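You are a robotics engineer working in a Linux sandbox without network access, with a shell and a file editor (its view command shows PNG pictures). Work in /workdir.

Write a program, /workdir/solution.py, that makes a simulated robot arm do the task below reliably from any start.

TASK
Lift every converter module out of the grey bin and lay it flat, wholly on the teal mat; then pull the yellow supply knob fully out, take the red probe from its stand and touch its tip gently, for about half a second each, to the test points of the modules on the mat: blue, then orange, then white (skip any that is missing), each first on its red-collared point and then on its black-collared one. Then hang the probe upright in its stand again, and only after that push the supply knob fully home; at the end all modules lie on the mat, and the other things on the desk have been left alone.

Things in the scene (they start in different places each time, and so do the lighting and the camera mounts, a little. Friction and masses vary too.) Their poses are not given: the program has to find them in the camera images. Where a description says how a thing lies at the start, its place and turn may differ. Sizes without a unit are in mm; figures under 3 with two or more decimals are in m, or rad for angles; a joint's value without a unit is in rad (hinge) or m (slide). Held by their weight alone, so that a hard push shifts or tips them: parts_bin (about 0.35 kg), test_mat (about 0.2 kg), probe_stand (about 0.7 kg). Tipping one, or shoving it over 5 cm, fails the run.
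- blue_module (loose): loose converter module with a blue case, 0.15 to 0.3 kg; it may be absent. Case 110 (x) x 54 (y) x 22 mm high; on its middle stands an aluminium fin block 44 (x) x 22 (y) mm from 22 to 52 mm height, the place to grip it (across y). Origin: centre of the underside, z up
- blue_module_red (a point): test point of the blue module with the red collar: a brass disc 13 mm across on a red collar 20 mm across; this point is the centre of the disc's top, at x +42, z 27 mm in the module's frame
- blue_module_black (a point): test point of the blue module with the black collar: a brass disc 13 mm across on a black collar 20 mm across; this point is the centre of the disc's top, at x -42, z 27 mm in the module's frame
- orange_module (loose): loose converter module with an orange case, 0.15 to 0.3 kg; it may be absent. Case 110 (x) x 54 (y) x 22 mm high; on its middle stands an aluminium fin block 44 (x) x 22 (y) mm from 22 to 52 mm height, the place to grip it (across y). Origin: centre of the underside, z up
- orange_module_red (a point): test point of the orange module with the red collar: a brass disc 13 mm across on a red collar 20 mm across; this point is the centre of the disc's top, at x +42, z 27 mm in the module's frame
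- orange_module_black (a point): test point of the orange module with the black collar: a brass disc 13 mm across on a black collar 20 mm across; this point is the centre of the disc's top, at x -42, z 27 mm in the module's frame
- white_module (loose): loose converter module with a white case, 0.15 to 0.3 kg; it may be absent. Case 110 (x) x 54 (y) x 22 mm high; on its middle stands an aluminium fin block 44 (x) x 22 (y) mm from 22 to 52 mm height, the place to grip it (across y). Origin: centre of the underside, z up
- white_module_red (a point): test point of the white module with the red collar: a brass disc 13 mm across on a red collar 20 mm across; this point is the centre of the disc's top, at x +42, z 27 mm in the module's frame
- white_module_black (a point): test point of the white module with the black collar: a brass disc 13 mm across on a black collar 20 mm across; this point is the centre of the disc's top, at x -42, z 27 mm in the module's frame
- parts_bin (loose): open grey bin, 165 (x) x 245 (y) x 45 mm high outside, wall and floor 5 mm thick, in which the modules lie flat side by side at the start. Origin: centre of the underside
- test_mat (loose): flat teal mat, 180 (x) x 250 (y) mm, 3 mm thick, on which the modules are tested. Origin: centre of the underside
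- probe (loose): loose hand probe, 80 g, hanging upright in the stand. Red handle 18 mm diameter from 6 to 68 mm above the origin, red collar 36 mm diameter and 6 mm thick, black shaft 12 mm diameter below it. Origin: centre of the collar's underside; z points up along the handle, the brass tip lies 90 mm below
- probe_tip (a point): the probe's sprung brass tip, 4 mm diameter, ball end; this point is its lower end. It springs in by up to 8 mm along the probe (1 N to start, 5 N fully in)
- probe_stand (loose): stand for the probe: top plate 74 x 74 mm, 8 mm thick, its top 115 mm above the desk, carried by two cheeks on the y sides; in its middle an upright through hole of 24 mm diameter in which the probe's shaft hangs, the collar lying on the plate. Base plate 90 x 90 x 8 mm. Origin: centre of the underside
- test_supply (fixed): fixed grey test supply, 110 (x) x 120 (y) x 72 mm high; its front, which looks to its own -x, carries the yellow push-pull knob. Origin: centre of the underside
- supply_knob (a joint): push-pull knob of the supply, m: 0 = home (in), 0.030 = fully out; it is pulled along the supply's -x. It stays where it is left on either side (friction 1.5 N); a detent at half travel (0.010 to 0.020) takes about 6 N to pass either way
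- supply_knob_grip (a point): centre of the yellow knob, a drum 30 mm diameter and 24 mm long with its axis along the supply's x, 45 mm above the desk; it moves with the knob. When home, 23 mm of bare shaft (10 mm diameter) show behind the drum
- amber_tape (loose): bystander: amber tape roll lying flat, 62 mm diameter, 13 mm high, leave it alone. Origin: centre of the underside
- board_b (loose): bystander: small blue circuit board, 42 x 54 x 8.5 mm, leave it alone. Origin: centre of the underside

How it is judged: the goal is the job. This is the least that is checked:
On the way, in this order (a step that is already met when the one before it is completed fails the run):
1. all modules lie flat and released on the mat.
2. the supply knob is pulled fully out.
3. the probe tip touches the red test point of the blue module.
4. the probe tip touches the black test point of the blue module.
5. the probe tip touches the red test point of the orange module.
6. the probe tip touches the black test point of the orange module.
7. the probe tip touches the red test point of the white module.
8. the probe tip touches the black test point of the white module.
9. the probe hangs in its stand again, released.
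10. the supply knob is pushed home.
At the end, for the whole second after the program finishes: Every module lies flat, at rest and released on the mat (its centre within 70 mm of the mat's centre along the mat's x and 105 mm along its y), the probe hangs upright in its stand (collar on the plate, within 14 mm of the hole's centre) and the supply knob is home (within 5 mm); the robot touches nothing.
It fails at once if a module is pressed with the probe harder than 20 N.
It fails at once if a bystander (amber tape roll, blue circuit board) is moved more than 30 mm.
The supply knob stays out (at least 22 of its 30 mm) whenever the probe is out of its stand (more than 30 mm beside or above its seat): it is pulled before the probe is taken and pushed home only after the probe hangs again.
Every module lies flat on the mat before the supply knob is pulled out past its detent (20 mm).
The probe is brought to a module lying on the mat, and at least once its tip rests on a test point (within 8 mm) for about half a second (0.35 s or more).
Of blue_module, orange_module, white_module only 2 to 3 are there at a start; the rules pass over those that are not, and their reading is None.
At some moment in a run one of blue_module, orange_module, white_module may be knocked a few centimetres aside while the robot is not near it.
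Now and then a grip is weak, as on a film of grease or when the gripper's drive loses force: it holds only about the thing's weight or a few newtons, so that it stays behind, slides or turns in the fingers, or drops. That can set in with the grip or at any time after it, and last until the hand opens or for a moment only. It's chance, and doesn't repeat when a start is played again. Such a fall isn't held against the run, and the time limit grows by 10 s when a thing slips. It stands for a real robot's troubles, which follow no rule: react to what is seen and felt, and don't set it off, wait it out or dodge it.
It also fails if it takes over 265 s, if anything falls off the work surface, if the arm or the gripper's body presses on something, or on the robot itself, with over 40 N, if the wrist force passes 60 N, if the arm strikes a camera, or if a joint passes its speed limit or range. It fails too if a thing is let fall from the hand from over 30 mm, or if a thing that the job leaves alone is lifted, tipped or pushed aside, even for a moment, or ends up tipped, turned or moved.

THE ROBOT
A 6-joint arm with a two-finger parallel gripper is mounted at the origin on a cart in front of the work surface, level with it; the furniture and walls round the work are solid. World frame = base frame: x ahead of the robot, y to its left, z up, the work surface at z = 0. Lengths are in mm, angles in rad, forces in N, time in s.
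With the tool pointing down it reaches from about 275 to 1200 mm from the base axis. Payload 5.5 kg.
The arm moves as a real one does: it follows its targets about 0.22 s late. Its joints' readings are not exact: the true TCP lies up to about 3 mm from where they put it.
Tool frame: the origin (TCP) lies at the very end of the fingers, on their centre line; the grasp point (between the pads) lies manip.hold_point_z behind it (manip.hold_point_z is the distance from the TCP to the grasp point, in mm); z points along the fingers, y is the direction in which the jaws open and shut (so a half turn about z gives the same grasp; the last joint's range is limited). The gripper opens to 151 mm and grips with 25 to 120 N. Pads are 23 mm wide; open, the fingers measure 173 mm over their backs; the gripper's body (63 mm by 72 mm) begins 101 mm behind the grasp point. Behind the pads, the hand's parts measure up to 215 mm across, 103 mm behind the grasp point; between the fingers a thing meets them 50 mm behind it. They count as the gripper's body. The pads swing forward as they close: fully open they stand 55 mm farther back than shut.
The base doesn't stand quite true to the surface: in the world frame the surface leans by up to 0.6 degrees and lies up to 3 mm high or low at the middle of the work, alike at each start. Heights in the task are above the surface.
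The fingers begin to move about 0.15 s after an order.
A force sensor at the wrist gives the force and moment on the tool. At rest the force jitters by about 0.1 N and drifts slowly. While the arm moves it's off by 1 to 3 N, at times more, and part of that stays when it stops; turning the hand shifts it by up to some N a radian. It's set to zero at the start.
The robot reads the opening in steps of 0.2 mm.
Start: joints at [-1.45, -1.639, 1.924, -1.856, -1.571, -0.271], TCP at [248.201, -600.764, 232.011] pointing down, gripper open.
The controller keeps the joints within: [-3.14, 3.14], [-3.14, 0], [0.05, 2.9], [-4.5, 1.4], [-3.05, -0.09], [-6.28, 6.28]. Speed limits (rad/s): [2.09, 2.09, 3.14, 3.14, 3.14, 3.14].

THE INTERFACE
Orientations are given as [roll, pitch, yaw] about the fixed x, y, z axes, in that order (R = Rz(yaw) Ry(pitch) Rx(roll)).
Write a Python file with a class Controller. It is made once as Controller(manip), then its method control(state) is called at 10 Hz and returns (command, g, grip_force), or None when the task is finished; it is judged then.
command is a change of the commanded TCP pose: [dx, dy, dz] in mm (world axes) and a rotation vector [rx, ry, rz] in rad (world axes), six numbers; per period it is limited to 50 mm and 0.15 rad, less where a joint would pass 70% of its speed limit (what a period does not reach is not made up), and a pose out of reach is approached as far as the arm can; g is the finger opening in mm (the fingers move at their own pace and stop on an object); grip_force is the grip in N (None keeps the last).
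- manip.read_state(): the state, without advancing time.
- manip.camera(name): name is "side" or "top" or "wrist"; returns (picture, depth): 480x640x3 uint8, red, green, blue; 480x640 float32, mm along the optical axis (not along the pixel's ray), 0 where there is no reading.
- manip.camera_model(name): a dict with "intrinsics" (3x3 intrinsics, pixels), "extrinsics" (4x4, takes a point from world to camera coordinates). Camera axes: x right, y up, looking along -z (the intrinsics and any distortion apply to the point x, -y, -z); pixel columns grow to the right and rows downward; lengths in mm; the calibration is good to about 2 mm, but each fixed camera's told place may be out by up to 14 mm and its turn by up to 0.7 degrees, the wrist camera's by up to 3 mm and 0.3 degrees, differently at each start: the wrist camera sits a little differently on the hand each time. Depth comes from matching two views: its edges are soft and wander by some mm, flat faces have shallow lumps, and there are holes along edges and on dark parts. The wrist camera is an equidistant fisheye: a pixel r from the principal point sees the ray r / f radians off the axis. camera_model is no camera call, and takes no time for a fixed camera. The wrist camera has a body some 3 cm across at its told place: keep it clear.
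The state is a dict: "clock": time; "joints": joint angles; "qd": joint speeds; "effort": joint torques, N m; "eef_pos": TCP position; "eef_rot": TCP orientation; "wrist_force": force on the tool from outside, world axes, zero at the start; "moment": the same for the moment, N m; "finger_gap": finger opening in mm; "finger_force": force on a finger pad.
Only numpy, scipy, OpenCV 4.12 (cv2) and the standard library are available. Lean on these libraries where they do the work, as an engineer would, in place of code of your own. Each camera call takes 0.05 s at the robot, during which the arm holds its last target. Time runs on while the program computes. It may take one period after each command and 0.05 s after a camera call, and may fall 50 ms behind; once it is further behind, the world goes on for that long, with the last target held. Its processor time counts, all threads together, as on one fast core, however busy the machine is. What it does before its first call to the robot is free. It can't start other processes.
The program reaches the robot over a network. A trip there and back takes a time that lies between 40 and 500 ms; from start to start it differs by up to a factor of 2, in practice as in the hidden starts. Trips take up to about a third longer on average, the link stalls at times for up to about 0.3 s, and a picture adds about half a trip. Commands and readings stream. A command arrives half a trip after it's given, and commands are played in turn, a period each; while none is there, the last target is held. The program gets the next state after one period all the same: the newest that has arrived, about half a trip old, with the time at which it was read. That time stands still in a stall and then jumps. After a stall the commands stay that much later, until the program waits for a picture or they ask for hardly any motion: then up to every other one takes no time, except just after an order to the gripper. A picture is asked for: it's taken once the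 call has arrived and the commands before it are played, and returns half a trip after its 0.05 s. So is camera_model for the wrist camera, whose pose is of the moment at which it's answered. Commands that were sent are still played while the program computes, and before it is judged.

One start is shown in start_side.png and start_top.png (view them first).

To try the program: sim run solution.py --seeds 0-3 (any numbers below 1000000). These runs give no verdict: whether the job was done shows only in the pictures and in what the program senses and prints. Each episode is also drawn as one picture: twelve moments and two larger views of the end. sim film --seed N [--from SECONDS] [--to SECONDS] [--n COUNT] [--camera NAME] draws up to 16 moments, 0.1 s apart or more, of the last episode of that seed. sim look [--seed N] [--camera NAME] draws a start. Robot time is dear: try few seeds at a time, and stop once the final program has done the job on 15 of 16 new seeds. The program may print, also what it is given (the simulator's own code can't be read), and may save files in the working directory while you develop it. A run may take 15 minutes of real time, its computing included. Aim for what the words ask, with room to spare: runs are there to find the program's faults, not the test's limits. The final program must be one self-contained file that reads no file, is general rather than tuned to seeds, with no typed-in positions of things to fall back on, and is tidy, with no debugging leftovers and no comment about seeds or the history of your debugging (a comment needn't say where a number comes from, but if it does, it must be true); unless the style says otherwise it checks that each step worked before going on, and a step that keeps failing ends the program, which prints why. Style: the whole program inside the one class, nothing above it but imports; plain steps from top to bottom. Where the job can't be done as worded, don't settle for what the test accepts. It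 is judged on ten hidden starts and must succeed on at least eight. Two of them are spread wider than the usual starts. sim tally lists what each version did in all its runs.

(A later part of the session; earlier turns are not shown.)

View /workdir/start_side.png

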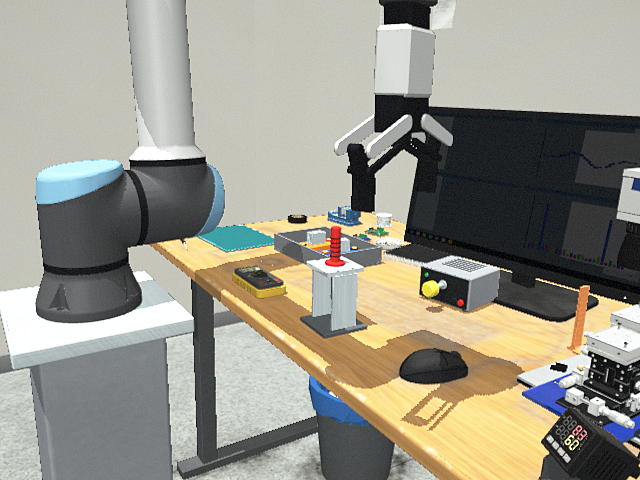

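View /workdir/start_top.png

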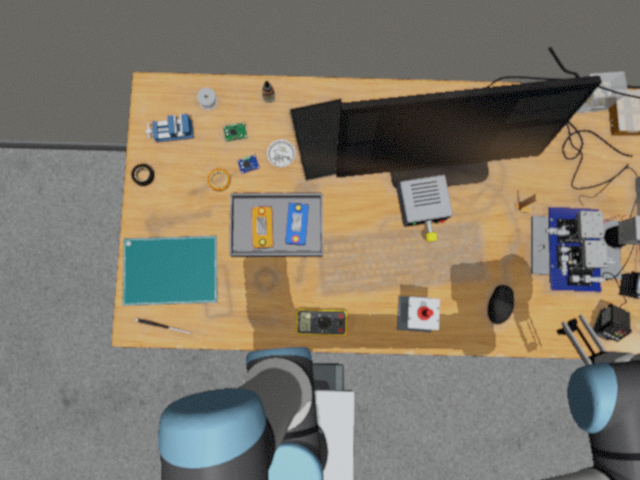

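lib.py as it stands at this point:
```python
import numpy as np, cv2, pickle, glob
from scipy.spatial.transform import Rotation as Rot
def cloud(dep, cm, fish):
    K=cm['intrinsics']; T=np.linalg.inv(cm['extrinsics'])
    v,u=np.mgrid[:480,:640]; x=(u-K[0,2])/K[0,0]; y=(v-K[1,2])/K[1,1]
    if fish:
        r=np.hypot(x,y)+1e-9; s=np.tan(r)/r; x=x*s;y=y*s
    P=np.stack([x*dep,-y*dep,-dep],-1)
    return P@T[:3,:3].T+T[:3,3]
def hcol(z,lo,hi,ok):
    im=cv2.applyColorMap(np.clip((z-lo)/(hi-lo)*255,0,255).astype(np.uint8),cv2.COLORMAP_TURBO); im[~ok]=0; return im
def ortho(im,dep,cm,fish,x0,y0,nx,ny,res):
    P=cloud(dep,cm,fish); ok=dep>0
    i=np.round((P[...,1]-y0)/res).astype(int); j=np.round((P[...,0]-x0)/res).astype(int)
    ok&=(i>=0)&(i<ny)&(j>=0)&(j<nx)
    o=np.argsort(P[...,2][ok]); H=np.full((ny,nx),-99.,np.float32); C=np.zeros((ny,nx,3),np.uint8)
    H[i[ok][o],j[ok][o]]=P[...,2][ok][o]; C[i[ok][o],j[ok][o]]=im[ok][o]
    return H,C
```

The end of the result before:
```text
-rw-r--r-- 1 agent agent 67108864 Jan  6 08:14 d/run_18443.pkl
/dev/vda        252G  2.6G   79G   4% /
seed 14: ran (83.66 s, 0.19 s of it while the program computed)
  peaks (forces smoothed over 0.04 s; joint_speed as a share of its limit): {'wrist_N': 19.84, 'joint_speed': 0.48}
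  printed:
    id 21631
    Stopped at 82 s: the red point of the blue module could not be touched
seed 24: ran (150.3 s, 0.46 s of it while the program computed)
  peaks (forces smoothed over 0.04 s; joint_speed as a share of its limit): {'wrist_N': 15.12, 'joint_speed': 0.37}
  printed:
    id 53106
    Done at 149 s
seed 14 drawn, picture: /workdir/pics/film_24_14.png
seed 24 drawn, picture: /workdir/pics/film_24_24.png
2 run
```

```bash
cd /workdir; cat > an.py <<'E'
import sys
from lib import *
np.set_printoptions(suppress=True,precision=1,linewidth=220)
id=sys.argv[1]; L=pickle.load(open(f'd/run_{id}.pkl','rb'))
if len(sys.argv)==2 or sys.argv[2]=='s':
    depth=int(sys.argv[3]) if len(sys.argv)>3 else 2
    g=[]
    for l in L:
        w='/'.join(l[1].split('/')[:depth])
        if not g or g[-1][0]!=w: g.append((w,[]))
        g[-1][1].append(l)
    for w,ls in g:
        F=np.array([l[0]['wrist_force'] for l in ls]);i=np.linalg.norm(F,axis=1).argmax()
        print('%6.1f %4.1f %-42s'%(ls[0][0]['clock'],ls[-1][0]['clock']-ls[0][0]['clock'],w),ls[-1][2],'Fmax',F[i],'gap %.1f ff %.0f'%(ls[-1][0]['finger_gap'],ls[-1][0]['finger_force']))
elif sys.argv[2]=='v':
    o=[]
    for f in sorted(glob.glob(f'd/v_{id}_*.pkl')):
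        v=pickle.load(open(f,'rb'))
        if float(sys.argv[3])<=v['t']<=float(sys.argv[4]):
            im=v['picture'][...,::-1].copy()
            if len(sys.argv)>5: im=cv2.resize(im[140:340,170:436],(640,480),interpolation=cv2.INTER_CUBIC)
            cv2.putText(im,'%s %.1f %s'%(f[-7:-4],v['t'],v['w'][:40]),(5,20),0,.6,(0,0,255),2);o.append(im)
    o=o[:12]
    while len(o)%3:o.append(o[0]*0)
    cv2.imwrite('m.png',np.vstack([np.hstack(o[i:i+3]) for i in range(0,len(o),3)]))
else:
    for st,w,p,q,g in L:
        if float(sys.argv[2])<=st['clock']<=float(sys.argv[3]): print('%.2f'%st['clock'],w[-28:].ljust(28),p,st['eef_pos']-p,st['wrist_force'],'%.1f %.1f'%(st['finger_gap'],st['finger_force']),(st['moment']*10))
E
python3 an.py 53106; python3 an.py 21631 | tail -32; python3 an.py 21631 v 55 90
```

View /workdir/m.png

```text
   0.0  2.2 calibrate_wrist_camera/move                [ 462.7 -358.1  245. ] Fmax [-1.4 -0.8 -1.3] gap 33.0 ff 0
   2.3  0.5 calibrate_wrist_camera/look                [ 462.7 -358.1  245. ] Fmax [0.1 1.1 0.4] gap 33.0 ff 0
   3.0  2.5 calibrate_wrist_camera/move                [ 462.7 -358.1  245. ] Fmax [-0.8  0.6  0.2] gap 33.0 ff 0
   5.6  0.4 calibrate_wrist_camera/look                [ 462.7 -358.1  245. ] Fmax [ 0.4  0.3 -0.3] gap 33.0 ff 0
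   6.2  4.4 find_mat/look_at                           [467.1 340.7 235. ] Fmax [ 1.1 -1.2  1.2] gap 33.0 ff 0
  10.9  2.4 find_modules/look_at                       [610.1  40.7 200. ] Fmax [-0.1  1.2  0.6] gap 33.0 ff 0
  13.5  1.2 lay_modules_on_mat/locate                  [624.8  94.8 175. ] Fmax [-0.3 -1.3  1.1] gap 33.0 ff 0
  14.9  4.3 lay_modules_on_mat/pick                    [594.6  93.8 103. ] Fmax [-6.3  0.8 12.7] gap 18.8 ff 60
  19.3  6.2 lay_modules_on_mat/put_on_mat              [454.2 391.7  80.6] Fmax [-2.4 -1.7 11.1] gap 33.0 ff 0
  25.6  1.6 lay_modules_on_mat/look_at                 [475.5 326.3 175. ] Fmax [-0.6  1.6  0.3] gap 33.0 ff 0
  27.5  2.4 lay_modules_on_mat/locate                  [607.4  24.9 175. ] Fmax [-0.3  2.2 -0.1] gap 33.0 ff 0
  30.1  4.4 lay_modules_on_mat/pick                    [578.6  23.3 103. ] Fmax [-5.   1.7 23.9] gap 18.8 ff 60
  34.7  5.9 lay_modules_on_mat/put_on_mat              [446.  325.8  80.9] Fmax [-2.6 -1.3  9.6] gap 33.0 ff 0
  40.7  1.5 lay_modules_on_mat/look_at                 [476.  325.8 175. ] Fmax [1.2 0.5 0.6] gap 33.0 ff 0
  42.4  2.9 lay_modules_on_mat/locate                  [622.8 -73.7 175. ] Fmax [ 1.2  1.3 -0.1] gap 33.0 ff 0
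  45.6  4.5 lay_modules_on_mat/pick                    [594.1 -74.2 103. ] Fmax [-15.5   6.4  35.3] gap 18.8 ff 60
  50.2  6.5 lay_modules_on_mat/put_on_mat              [437.5 260.7  81. ] Fmax [-3.8 -1.  14.7] gap 33.0 ff 0
  56.8  1.7 lay_modules_on_mat/look_at                 [476.1 326.1 175. ] Fmax [ 0.6  1.3 -1. ] gap 33.0 ff 0
  58.7  4.3 set_knob/look_at                           [ 585.4 -341.   235. ] Fmax [0.9 0.1 1.5] gap 33.0 ff 0
  63.2  2.1 set_knob/move                              [ 572.5 -357.6   33.2] Fmax [1.4 0.9 1.6] gap 44.0 ff 0
  65.5  0.3 set_knob/settle                            [ 572.5 -357.6   33.2] Fmax [ 0.3  0.2 -0.4] gap 44.0 ff 0
  65.8  0.5 set_knob/close_hand                        [ 572.5 -357.6   33.2] Fmax [-1.8 -1.7  7.8] gap 27.6 ff 40
  66.5  4.6 set_knob/slide                             [ 544.6 -354.9   33.2] Fmax [10.6 -1.4 -0.2] gap 27.6 ff 40
  71.2  0.2 set_knob/await_fingers                     [ 544.6 -354.9   33.2] Fmax [12.2 -1.6 -1.4] gap 27.6 ff 40
  71.5  1.0 set_knob/move                              [ 581.2 -358.5  214.5] Fmax [ 0.4  0.8 -1.9] gap 42.0 ff 0
  72.5  1.2 set_knob/look_at                           [ 585.4 -341.   235. ] Fmax [ 1.2 -0.8  0.5] gap 33.0 ff 0
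  74.0  1.3 take_probe/look_at                         [ 474.9 -378.8  235. ] Fmax [ 1.5  1.  -0.7] gap 33.0 ff 0
  75.5  1.7 take_probe/move                            [ 475.2 -378.6  126.8] Fmax [-0.3  0.5  0.9] gap 35.9 ff 0
  77.3  0.3 take_probe/settle                          [ 475.2 -378.6  126.8] Fmax [ 0.4  0.3 -0.3] gap 35.9 ff 0
  77.7  0.5 take_probe/close_hand                      [ 475.2 -378.6  126.8] Fmax [0.1 0.2 4.6] gap 15.2 ff 60
  78.3  1.7 take_probe/move                            [ 475.2 -378.6  238.8] Fmax [-0.1  0.3  4.6] gap 15.2 ff 60
  80.1  0.4 take_probe/look                            [ 475.2 -378.6  238.8] Fmax [ 0.6  0.5 -0.4] gap 15.2 ff 60
  80.7  5.4 touch/locate                               [514.8 393.1 190. ] Fmax [ 0.6  0.7 -2.1] gap 15.2 ff 60
  86.3  0.2 touch/move                                 [507.4 386.1 172.5] Fmax [ 0.3  0.2 -0.8] gap 15.2 ff 60
  86.7  0.5 touch/look                                 [507.4 386.1 172.5] Fmax [-0.1 -0.  -1.3] gap 15.2 ff 60
  87.4  0.7 touch/move                                 [497.  386.4 136.5] Fmax [ 0.4  0.2 -1. ] gap 15.2 ff 60
  88.2  0.3 touch/settle                               [497.  386.4 136.5] Fmax [-0.1  0.7 -1.1] gap 15.2 ff 60
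  88.6  1.4 touch/feel                                 [497.  386.4 130.5] Fmax [ 0.4  0.  -1. ] gap 15.2 ff 60
  90.1  0.3 touch/wait                                 [497.  386.4 130.5] Fmax [0.1 0.1 1.3] gap 15.2 ff 60
  90.3  1.1 touch/move                                 [424.2 397.2 173.2] Fmax [ 0.5 -0.1 -2. ] gap 15.2 ff 60
  91.6  0.6 touch/look                                 [424.2 397.2 173.2] Fmax [-0.6  0.4 -1.2] gap 15.2 ff 60
  92.4  0.7 touch/move                                 [412.6 397.1 137.2] Fmax [ 0.4  0.4 -0.9] gap 15.2 ff 60
  93.2  0.3 touch/settle                               [412.6 397.1 137.2] Fmax [ 0.4  0.4 -1.2] gap 15.2 ff 60
  93.6  1.5 touch/feel                                 [412.6 397.1 130.8] Fmax [ 0.4  0.3 -1. ] gap 15.2 ff 60
  95.2  0.3 touch/wait                                 [412.6 397.1 130.8] Fmax [0.1 0.1 1.3] gap 15.2 ff 60
  95.6  0.4 touch/move                                 [412.6 397.1 175.2] Fmax [ 0.6  0.3 -1.9] gap 15.2 ff 60
  96.1  1.5 touch/locate                               [496.4 262.4 190. ] Fmax [ 0.8 -0.5 -1.5] gap 15.2 ff 60
  97.8  0.2 touch/move                                 [491.6 256.1 173. ] Fmax [ 0.1  0.2 -0.9] gap 15.2 ff 60
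  98.1  0.5 touch/look                                 [491.6 256.1 173. ] Fmax [ 0.1  0.3 -1.3] gap 15.2 ff 60
  98.9  0.7 touch/move                                 [479.6 256.1 137. ] Fmax [ 0.5  0.8 -0.5] gap 15.2 ff 60
  99.7  0.3 touch/settle                               [479.6 256.1 137. ] Fmax [ 0.3  0.3 -1.3] gap 15.2 ff 60
 100.1  1.5 touch/feel                                 [479.6 256.1 130.6] Fmax [ 0.1  0.4 -0.9] gap 15.2 ff 60
 101.7  0.3 touch/wait                                 [479.6 256.1 130.6] Fmax [0.  0.1 1.2] gap 15.2 ff 60
 102.1  1.0 touch/move                                 [408.3 266.9 173.6] Fmax [ 2.4 -0.5 -0.4] gap 15.2 ff 60
 103.2  0.6 touch/look                                 [408.3 266.9 173.6] Fmax [-0.5  0.2 -1. ] gap 15.2 ff 60
 104.1  0.7 touch/move                                 [395.8 266.4 137.6] Fmax [ 0.5  1.  -0.6] gap 15.2 ff 60
 104.9  0.3 touch/settle                               [395.8 266.4 137.6] Fmax [ 0.2  0.1 -1.5] gap 15.2 ff 60
 105.3  1.6 touch/feel                                 [395.8 266.4 131.1] Fmax [ 0.4  0.2 -0.8] gap 15.2 ff 60
 107.0  0.3 touch/wait                                 [395.8 266.4 131.1] Fmax [-0.1  0.   1.3] gap 15.2 ff 60
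 107.4  0.4 touch/move                                 [395.8 266.4 175.6] Fmax [ 0.4  0.3 -1.9] gap 15.2 ff 60
 107.9  1.4 touch/locate                               [506.7 326.5 190. ] Fmax [ 1.7  0.3 -0.6] gap 15.2 ff 60
 109.6  0.2 touch/move                                 [500.1 321.4 173.1] Fmax [ 0.3  0.4 -0.9] gap 15.2 ff 60
 109.9  0.5 touch/look                                 [500.1 321.4 173.1] Fmax [ 0.2  0.1 -1.4] gap 15.2 ff 60
 110.6  0.7 touch/move                                 [488.  320.9 137.1] Fmax [ 0.8  0.1 -0.9] gap 15.2 ff 60
 111.4  0.3 touch/settle                               [488.  320.9 137.1] Fmax [-0.1  0.8 -0.9] gap 15.2 ff 60
 111.8  1.5 touch/feel                                 [488.  320.9 130.7] Fmax [ 0.5  0.3 -0.9] gap 15.2 ff 60
 113.4  0.3 touch/wait                                 [488.  320.9 130.7] Fmax [0.  0.1 1.2] gap 15.2 ff 60
 113.8  1.0 touch/move                                 [416.8 332.5 173.5] Fmax [ 0.4  1.8 -1.1] gap 15.2 ff 60
 114.9  0.5 touch/look                                 [416.8 332.5 173.5] Fmax [-0.1  0.3 -1.3] gap 15.2 ff 60
 115.6  0.7 touch/move                                 [404.2 331.6 137.5] Fmax [ 0.6  0.2 -0.8] gap 15.2 ff 60
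 116.4  0.3 touch/settle                               [404.2 331.6 137.5] Fmax [ 0.6 -0.  -1. ] gap 15.2 ff 60
 116.8  1.4 touch/feel                                 [404.2 331.6 131.5] Fmax [ 0.3  0.2 -1. ] gap 15.2 ff 60
 118.3  0.3 touch/wait                                 [404.2 331.6 131.5] Fmax [0.2 0.  1.2] gap 15.2 ff 60
 118.7  0.4 touch/move                                 [404.2 331.6 175.5] Fmax [-0.   0.4 -2. ] gap 15.2 ff 60
 119.2  4.6 hang_probe/move                            [ 475.2 -378.6  234.8] Fmax [ 1.  -0.  -2.4] gap 15.2 ff 60
 123.9  0.4 hang_probe/look                            [ 475.2 -378.6  234.8] Fmax [ 0.3  0.1 -1.1] gap 15.2 ff 60
 124.5  2.7 hang_probe/move                            [ 475.2 -378.6  129.8] Fmax [-0.2  0.1 -1.4] gap 15.2 ff 60
 127.3  0.1 hang_probe/settle                          [ 475.2 -378.6  129.8] Fmax [ 0.2  0.3 -0.9] gap 15.2 ff 60
 127.5  1.0 hang_probe/feel                            [ 475.2 -378.6  127.2] Fmax [-0.5  1.5  5.9] gap 15.2 ff 61
 128.6  0.8 hang_probe/let_go                          [ 475.2 -378.6  172.2] Fmax [-1.   2.4 11.4] gap 35.9 ff 0
 129.5  1.2 hang_probe/look_at                         [ 474.9 -378.8  235. ] Fmax [ 0.1  0.4 -1.3] gap 35.9 ff 0
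 131.0  1.3 set_knob/look_at                           [ 585.4 -341.   235. ] Fmax [0.9 1.  0. ] gap 35.9 ff 0
 132.5  2.1 set_knob/move                              [ 544.8 -354.5   33.3] Fmax [ 1.1 -0.5  1.3] gap 44.0 ff 0
 134.7  0.5 set_knob/settle                            [ 544.8 -354.5   33.3] Fmax [ 0.5  0.2 -0.2] gap 44.0 ff 0
 135.3  0.5 set_knob/close_hand                        [ 544.8 -354.5   33.3] Fmax [-0.6 -1.7  6.5] gap 27.6 ff 41
 135.9  5.4 set_knob/slide                             [ 575.5 -357.5   33.3] Fmax [-9.  -1.4  9. ] gap 27.6 ff 41
 141.4  0.3 set_knob/await_fingers                     [ 575.5 -357.5   33.3] Fmax [-8.2 -0.7  8.2] gap 32.6 ff 0
 141.8  1.0 set_knob/move                              [ 612.1 -361.   214.6] Fmax [ 1.3  0.1 -1.2] gap 42.0 ff 0
 142.9  1.0 set_knob/look_at                           [ 585.4 -341.   235. ] Fmax [-1.8  0.9  1. ] gap 33.0 ff 0
 144.2  4.4 lay_modules_on_mat/look_at                 [476.2 326.5 175. ] Fmax [0.1 0.5 1.6] gap 33.0 ff 0
 148.9  0.0                                            [476.2 326.5 175. ] Fmax [ 0.3  0.2 -0. ] gap 33.0 ff 0
  27.6  1.6 lay_modules_on_mat/look_at                 [471.7 189.6 175. ] Fmax [-1.   0.4 -1.1] gap 33.0 ff 0
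  29.5  2.8 lay_modules_on_mat/locate                  [ 506.  -204.8  175. ] Fmax [-0.8  1.4 -0.1] gap 33.0 ff 0
  32.5  4.6 lay_modules_on_mat/pick                    [ 477.5 -206.   103. ] Fmax [-1.4  1.5 10.2] gap 18.6 ff 61
  37.2  6.4 lay_modules_on_mat/put_on_mat              [444.1 156.4  83. ] Fmax [-3.6 -0.1 12.8] gap 33.0 ff 0
  43.8  1.6 lay_modules_on_mat/look_at                 [472.2 189.3 175. ] Fmax [-0.5  1.   1. ] gap 33.0 ff 0
  45.6  3.4 set_knob/look_at                           [ 605.1 -316.3  235. ] Fmax [-1.  -1.8  0.2] gap 33.0 ff 0
  49.3  2.1 set_knob/move                              [ 583.7 -333.1   35.4] Fmax [0.8 0.4 1.8] gap 44.0 ff 0
  51.5  0.3 set_knob/settle                            [ 583.7 -333.1   35.4] Fmax [-0.4  0.4 -0.4] gap 44.0 ff 0
  51.9  0.5 set_knob/close_hand                        [ 583.7 -333.1   35.4] Fmax [ 0.2 12.5 14. ] gap 27.6 ff 39
  52.5  4.7 set_knob/slide                             [ 555.9 -330.6   35.4] Fmax [ 0.  12.3 14. ] gap 27.6 ff 39
  57.3  0.3 set_knob/await_fingers                     [ 555.9 -330.6   35.4] Fmax [ 4.6 10.9 12.8] gap 39.2 ff 0
  57.7  1.0 set_knob/move                              [ 592.4 -333.9  216.7] Fmax [-0.7 -0.  -1.2] gap 42.0 ff 0
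  58.8  0.9 set_knob/look_at                           [ 605.1 -316.3  235. ] Fmax [-0.1 -1.1  0.9] gap 33.0 ff 0
  59.9  1.4 take_probe/look_at                         [ 501.3 -403.7  235. ] Fmax [ 0.8  1.3 -1.4] gap 33.0 ff 0
  61.7  1.7 take_probe/move                            [ 501.7 -404.   128.6] Fmax [0.1 0.5 0.8] gap 35.9 ff 0
  63.5  0.3 take_probe/settle                          [ 501.7 -404.   128.6] Fmax [-0.1 -0.2 -0.4] gap 35.9 ff 0
  63.9  0.5 take_probe/close_hand                      [ 501.7 -404.   128.6] Fmax [-0.2  0.   4.6] gap 15.2 ff 60
  64.5  1.7 take_probe/move                            [ 501.7 -404.   240.6] Fmax [-0.2  0.1  4.8] gap 15.2 ff 60
  66.3  0.4 take_probe/look                            [ 501.7 -404.   240.6] Fmax [-0.1  0.1 -1. ] gap 15.2 ff 60
  66.9  4.6 touch/locate                               [500.8 223.8 190. ] Fmax [ 0.2 -0.7 -2. ] gap 15.2 ff 60
  71.8  0.6 touch/move                                 [406.4 236.5 175.5] Fmax [ 0.6  0.1 -1.2] gap 15.2 ff 60
  72.5  0.5 touch/look                                 [406.4 236.5 175.5] Fmax [-1.4  0.5 -0.8] gap 15.2 ff 60
  73.2  1.3 touch/locate                               [496.1 234.1 190. ] Fmax [ 1.6 -0.  -0.2] gap 15.2 ff 60
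  74.7  0.6 touch/move                                 [406.5 236.1 176. ] Fmax [ 1.1 -0.7 -0.4] gap 15.2 ff 60
  75.4  0.5 touch/look                                 [406.5 236.1 176. ] Fmax [-0.7  0.1 -1.7] gap 15.2 ff 60
  76.2  1.3 touch/locate                               [496.2 234.  190. ] Fmax [ 1.8 -0.4 -0.8] gap 15.2 ff 60
  77.7  0.6 touch/move                                 [406.6 236.1 175.9] Fmax [-0.2  0.2 -1.7] gap 15.2 ff 60
  78.4  0.5 touch/look                                 [406.6 236.1 175.9] Fmax [-1.   0.1 -1.4] gap 15.2 ff 60
  79.2  1.3 touch/locate                               [496.3 233.9 190. ] Fmax [-1.1 -0.2 -1.1] gap 15.2 ff 60
  80.8  0.6 touch/move                                 [406.3 235.8 176. ] Fmax [ 1.1 -0.7 -0.7] gap 15.2 ff 60
  81.5  0.6 touch/look                                 [406.3 235.8 176. ] Fmax [-1.1  0.5 -2.1] gap 15.2 ff 60
  82.3  0.0                                            [406.3 235.8 176. ] Fmax [ 0.  -0.2 -0.9] gap 15.2 ff 60
```

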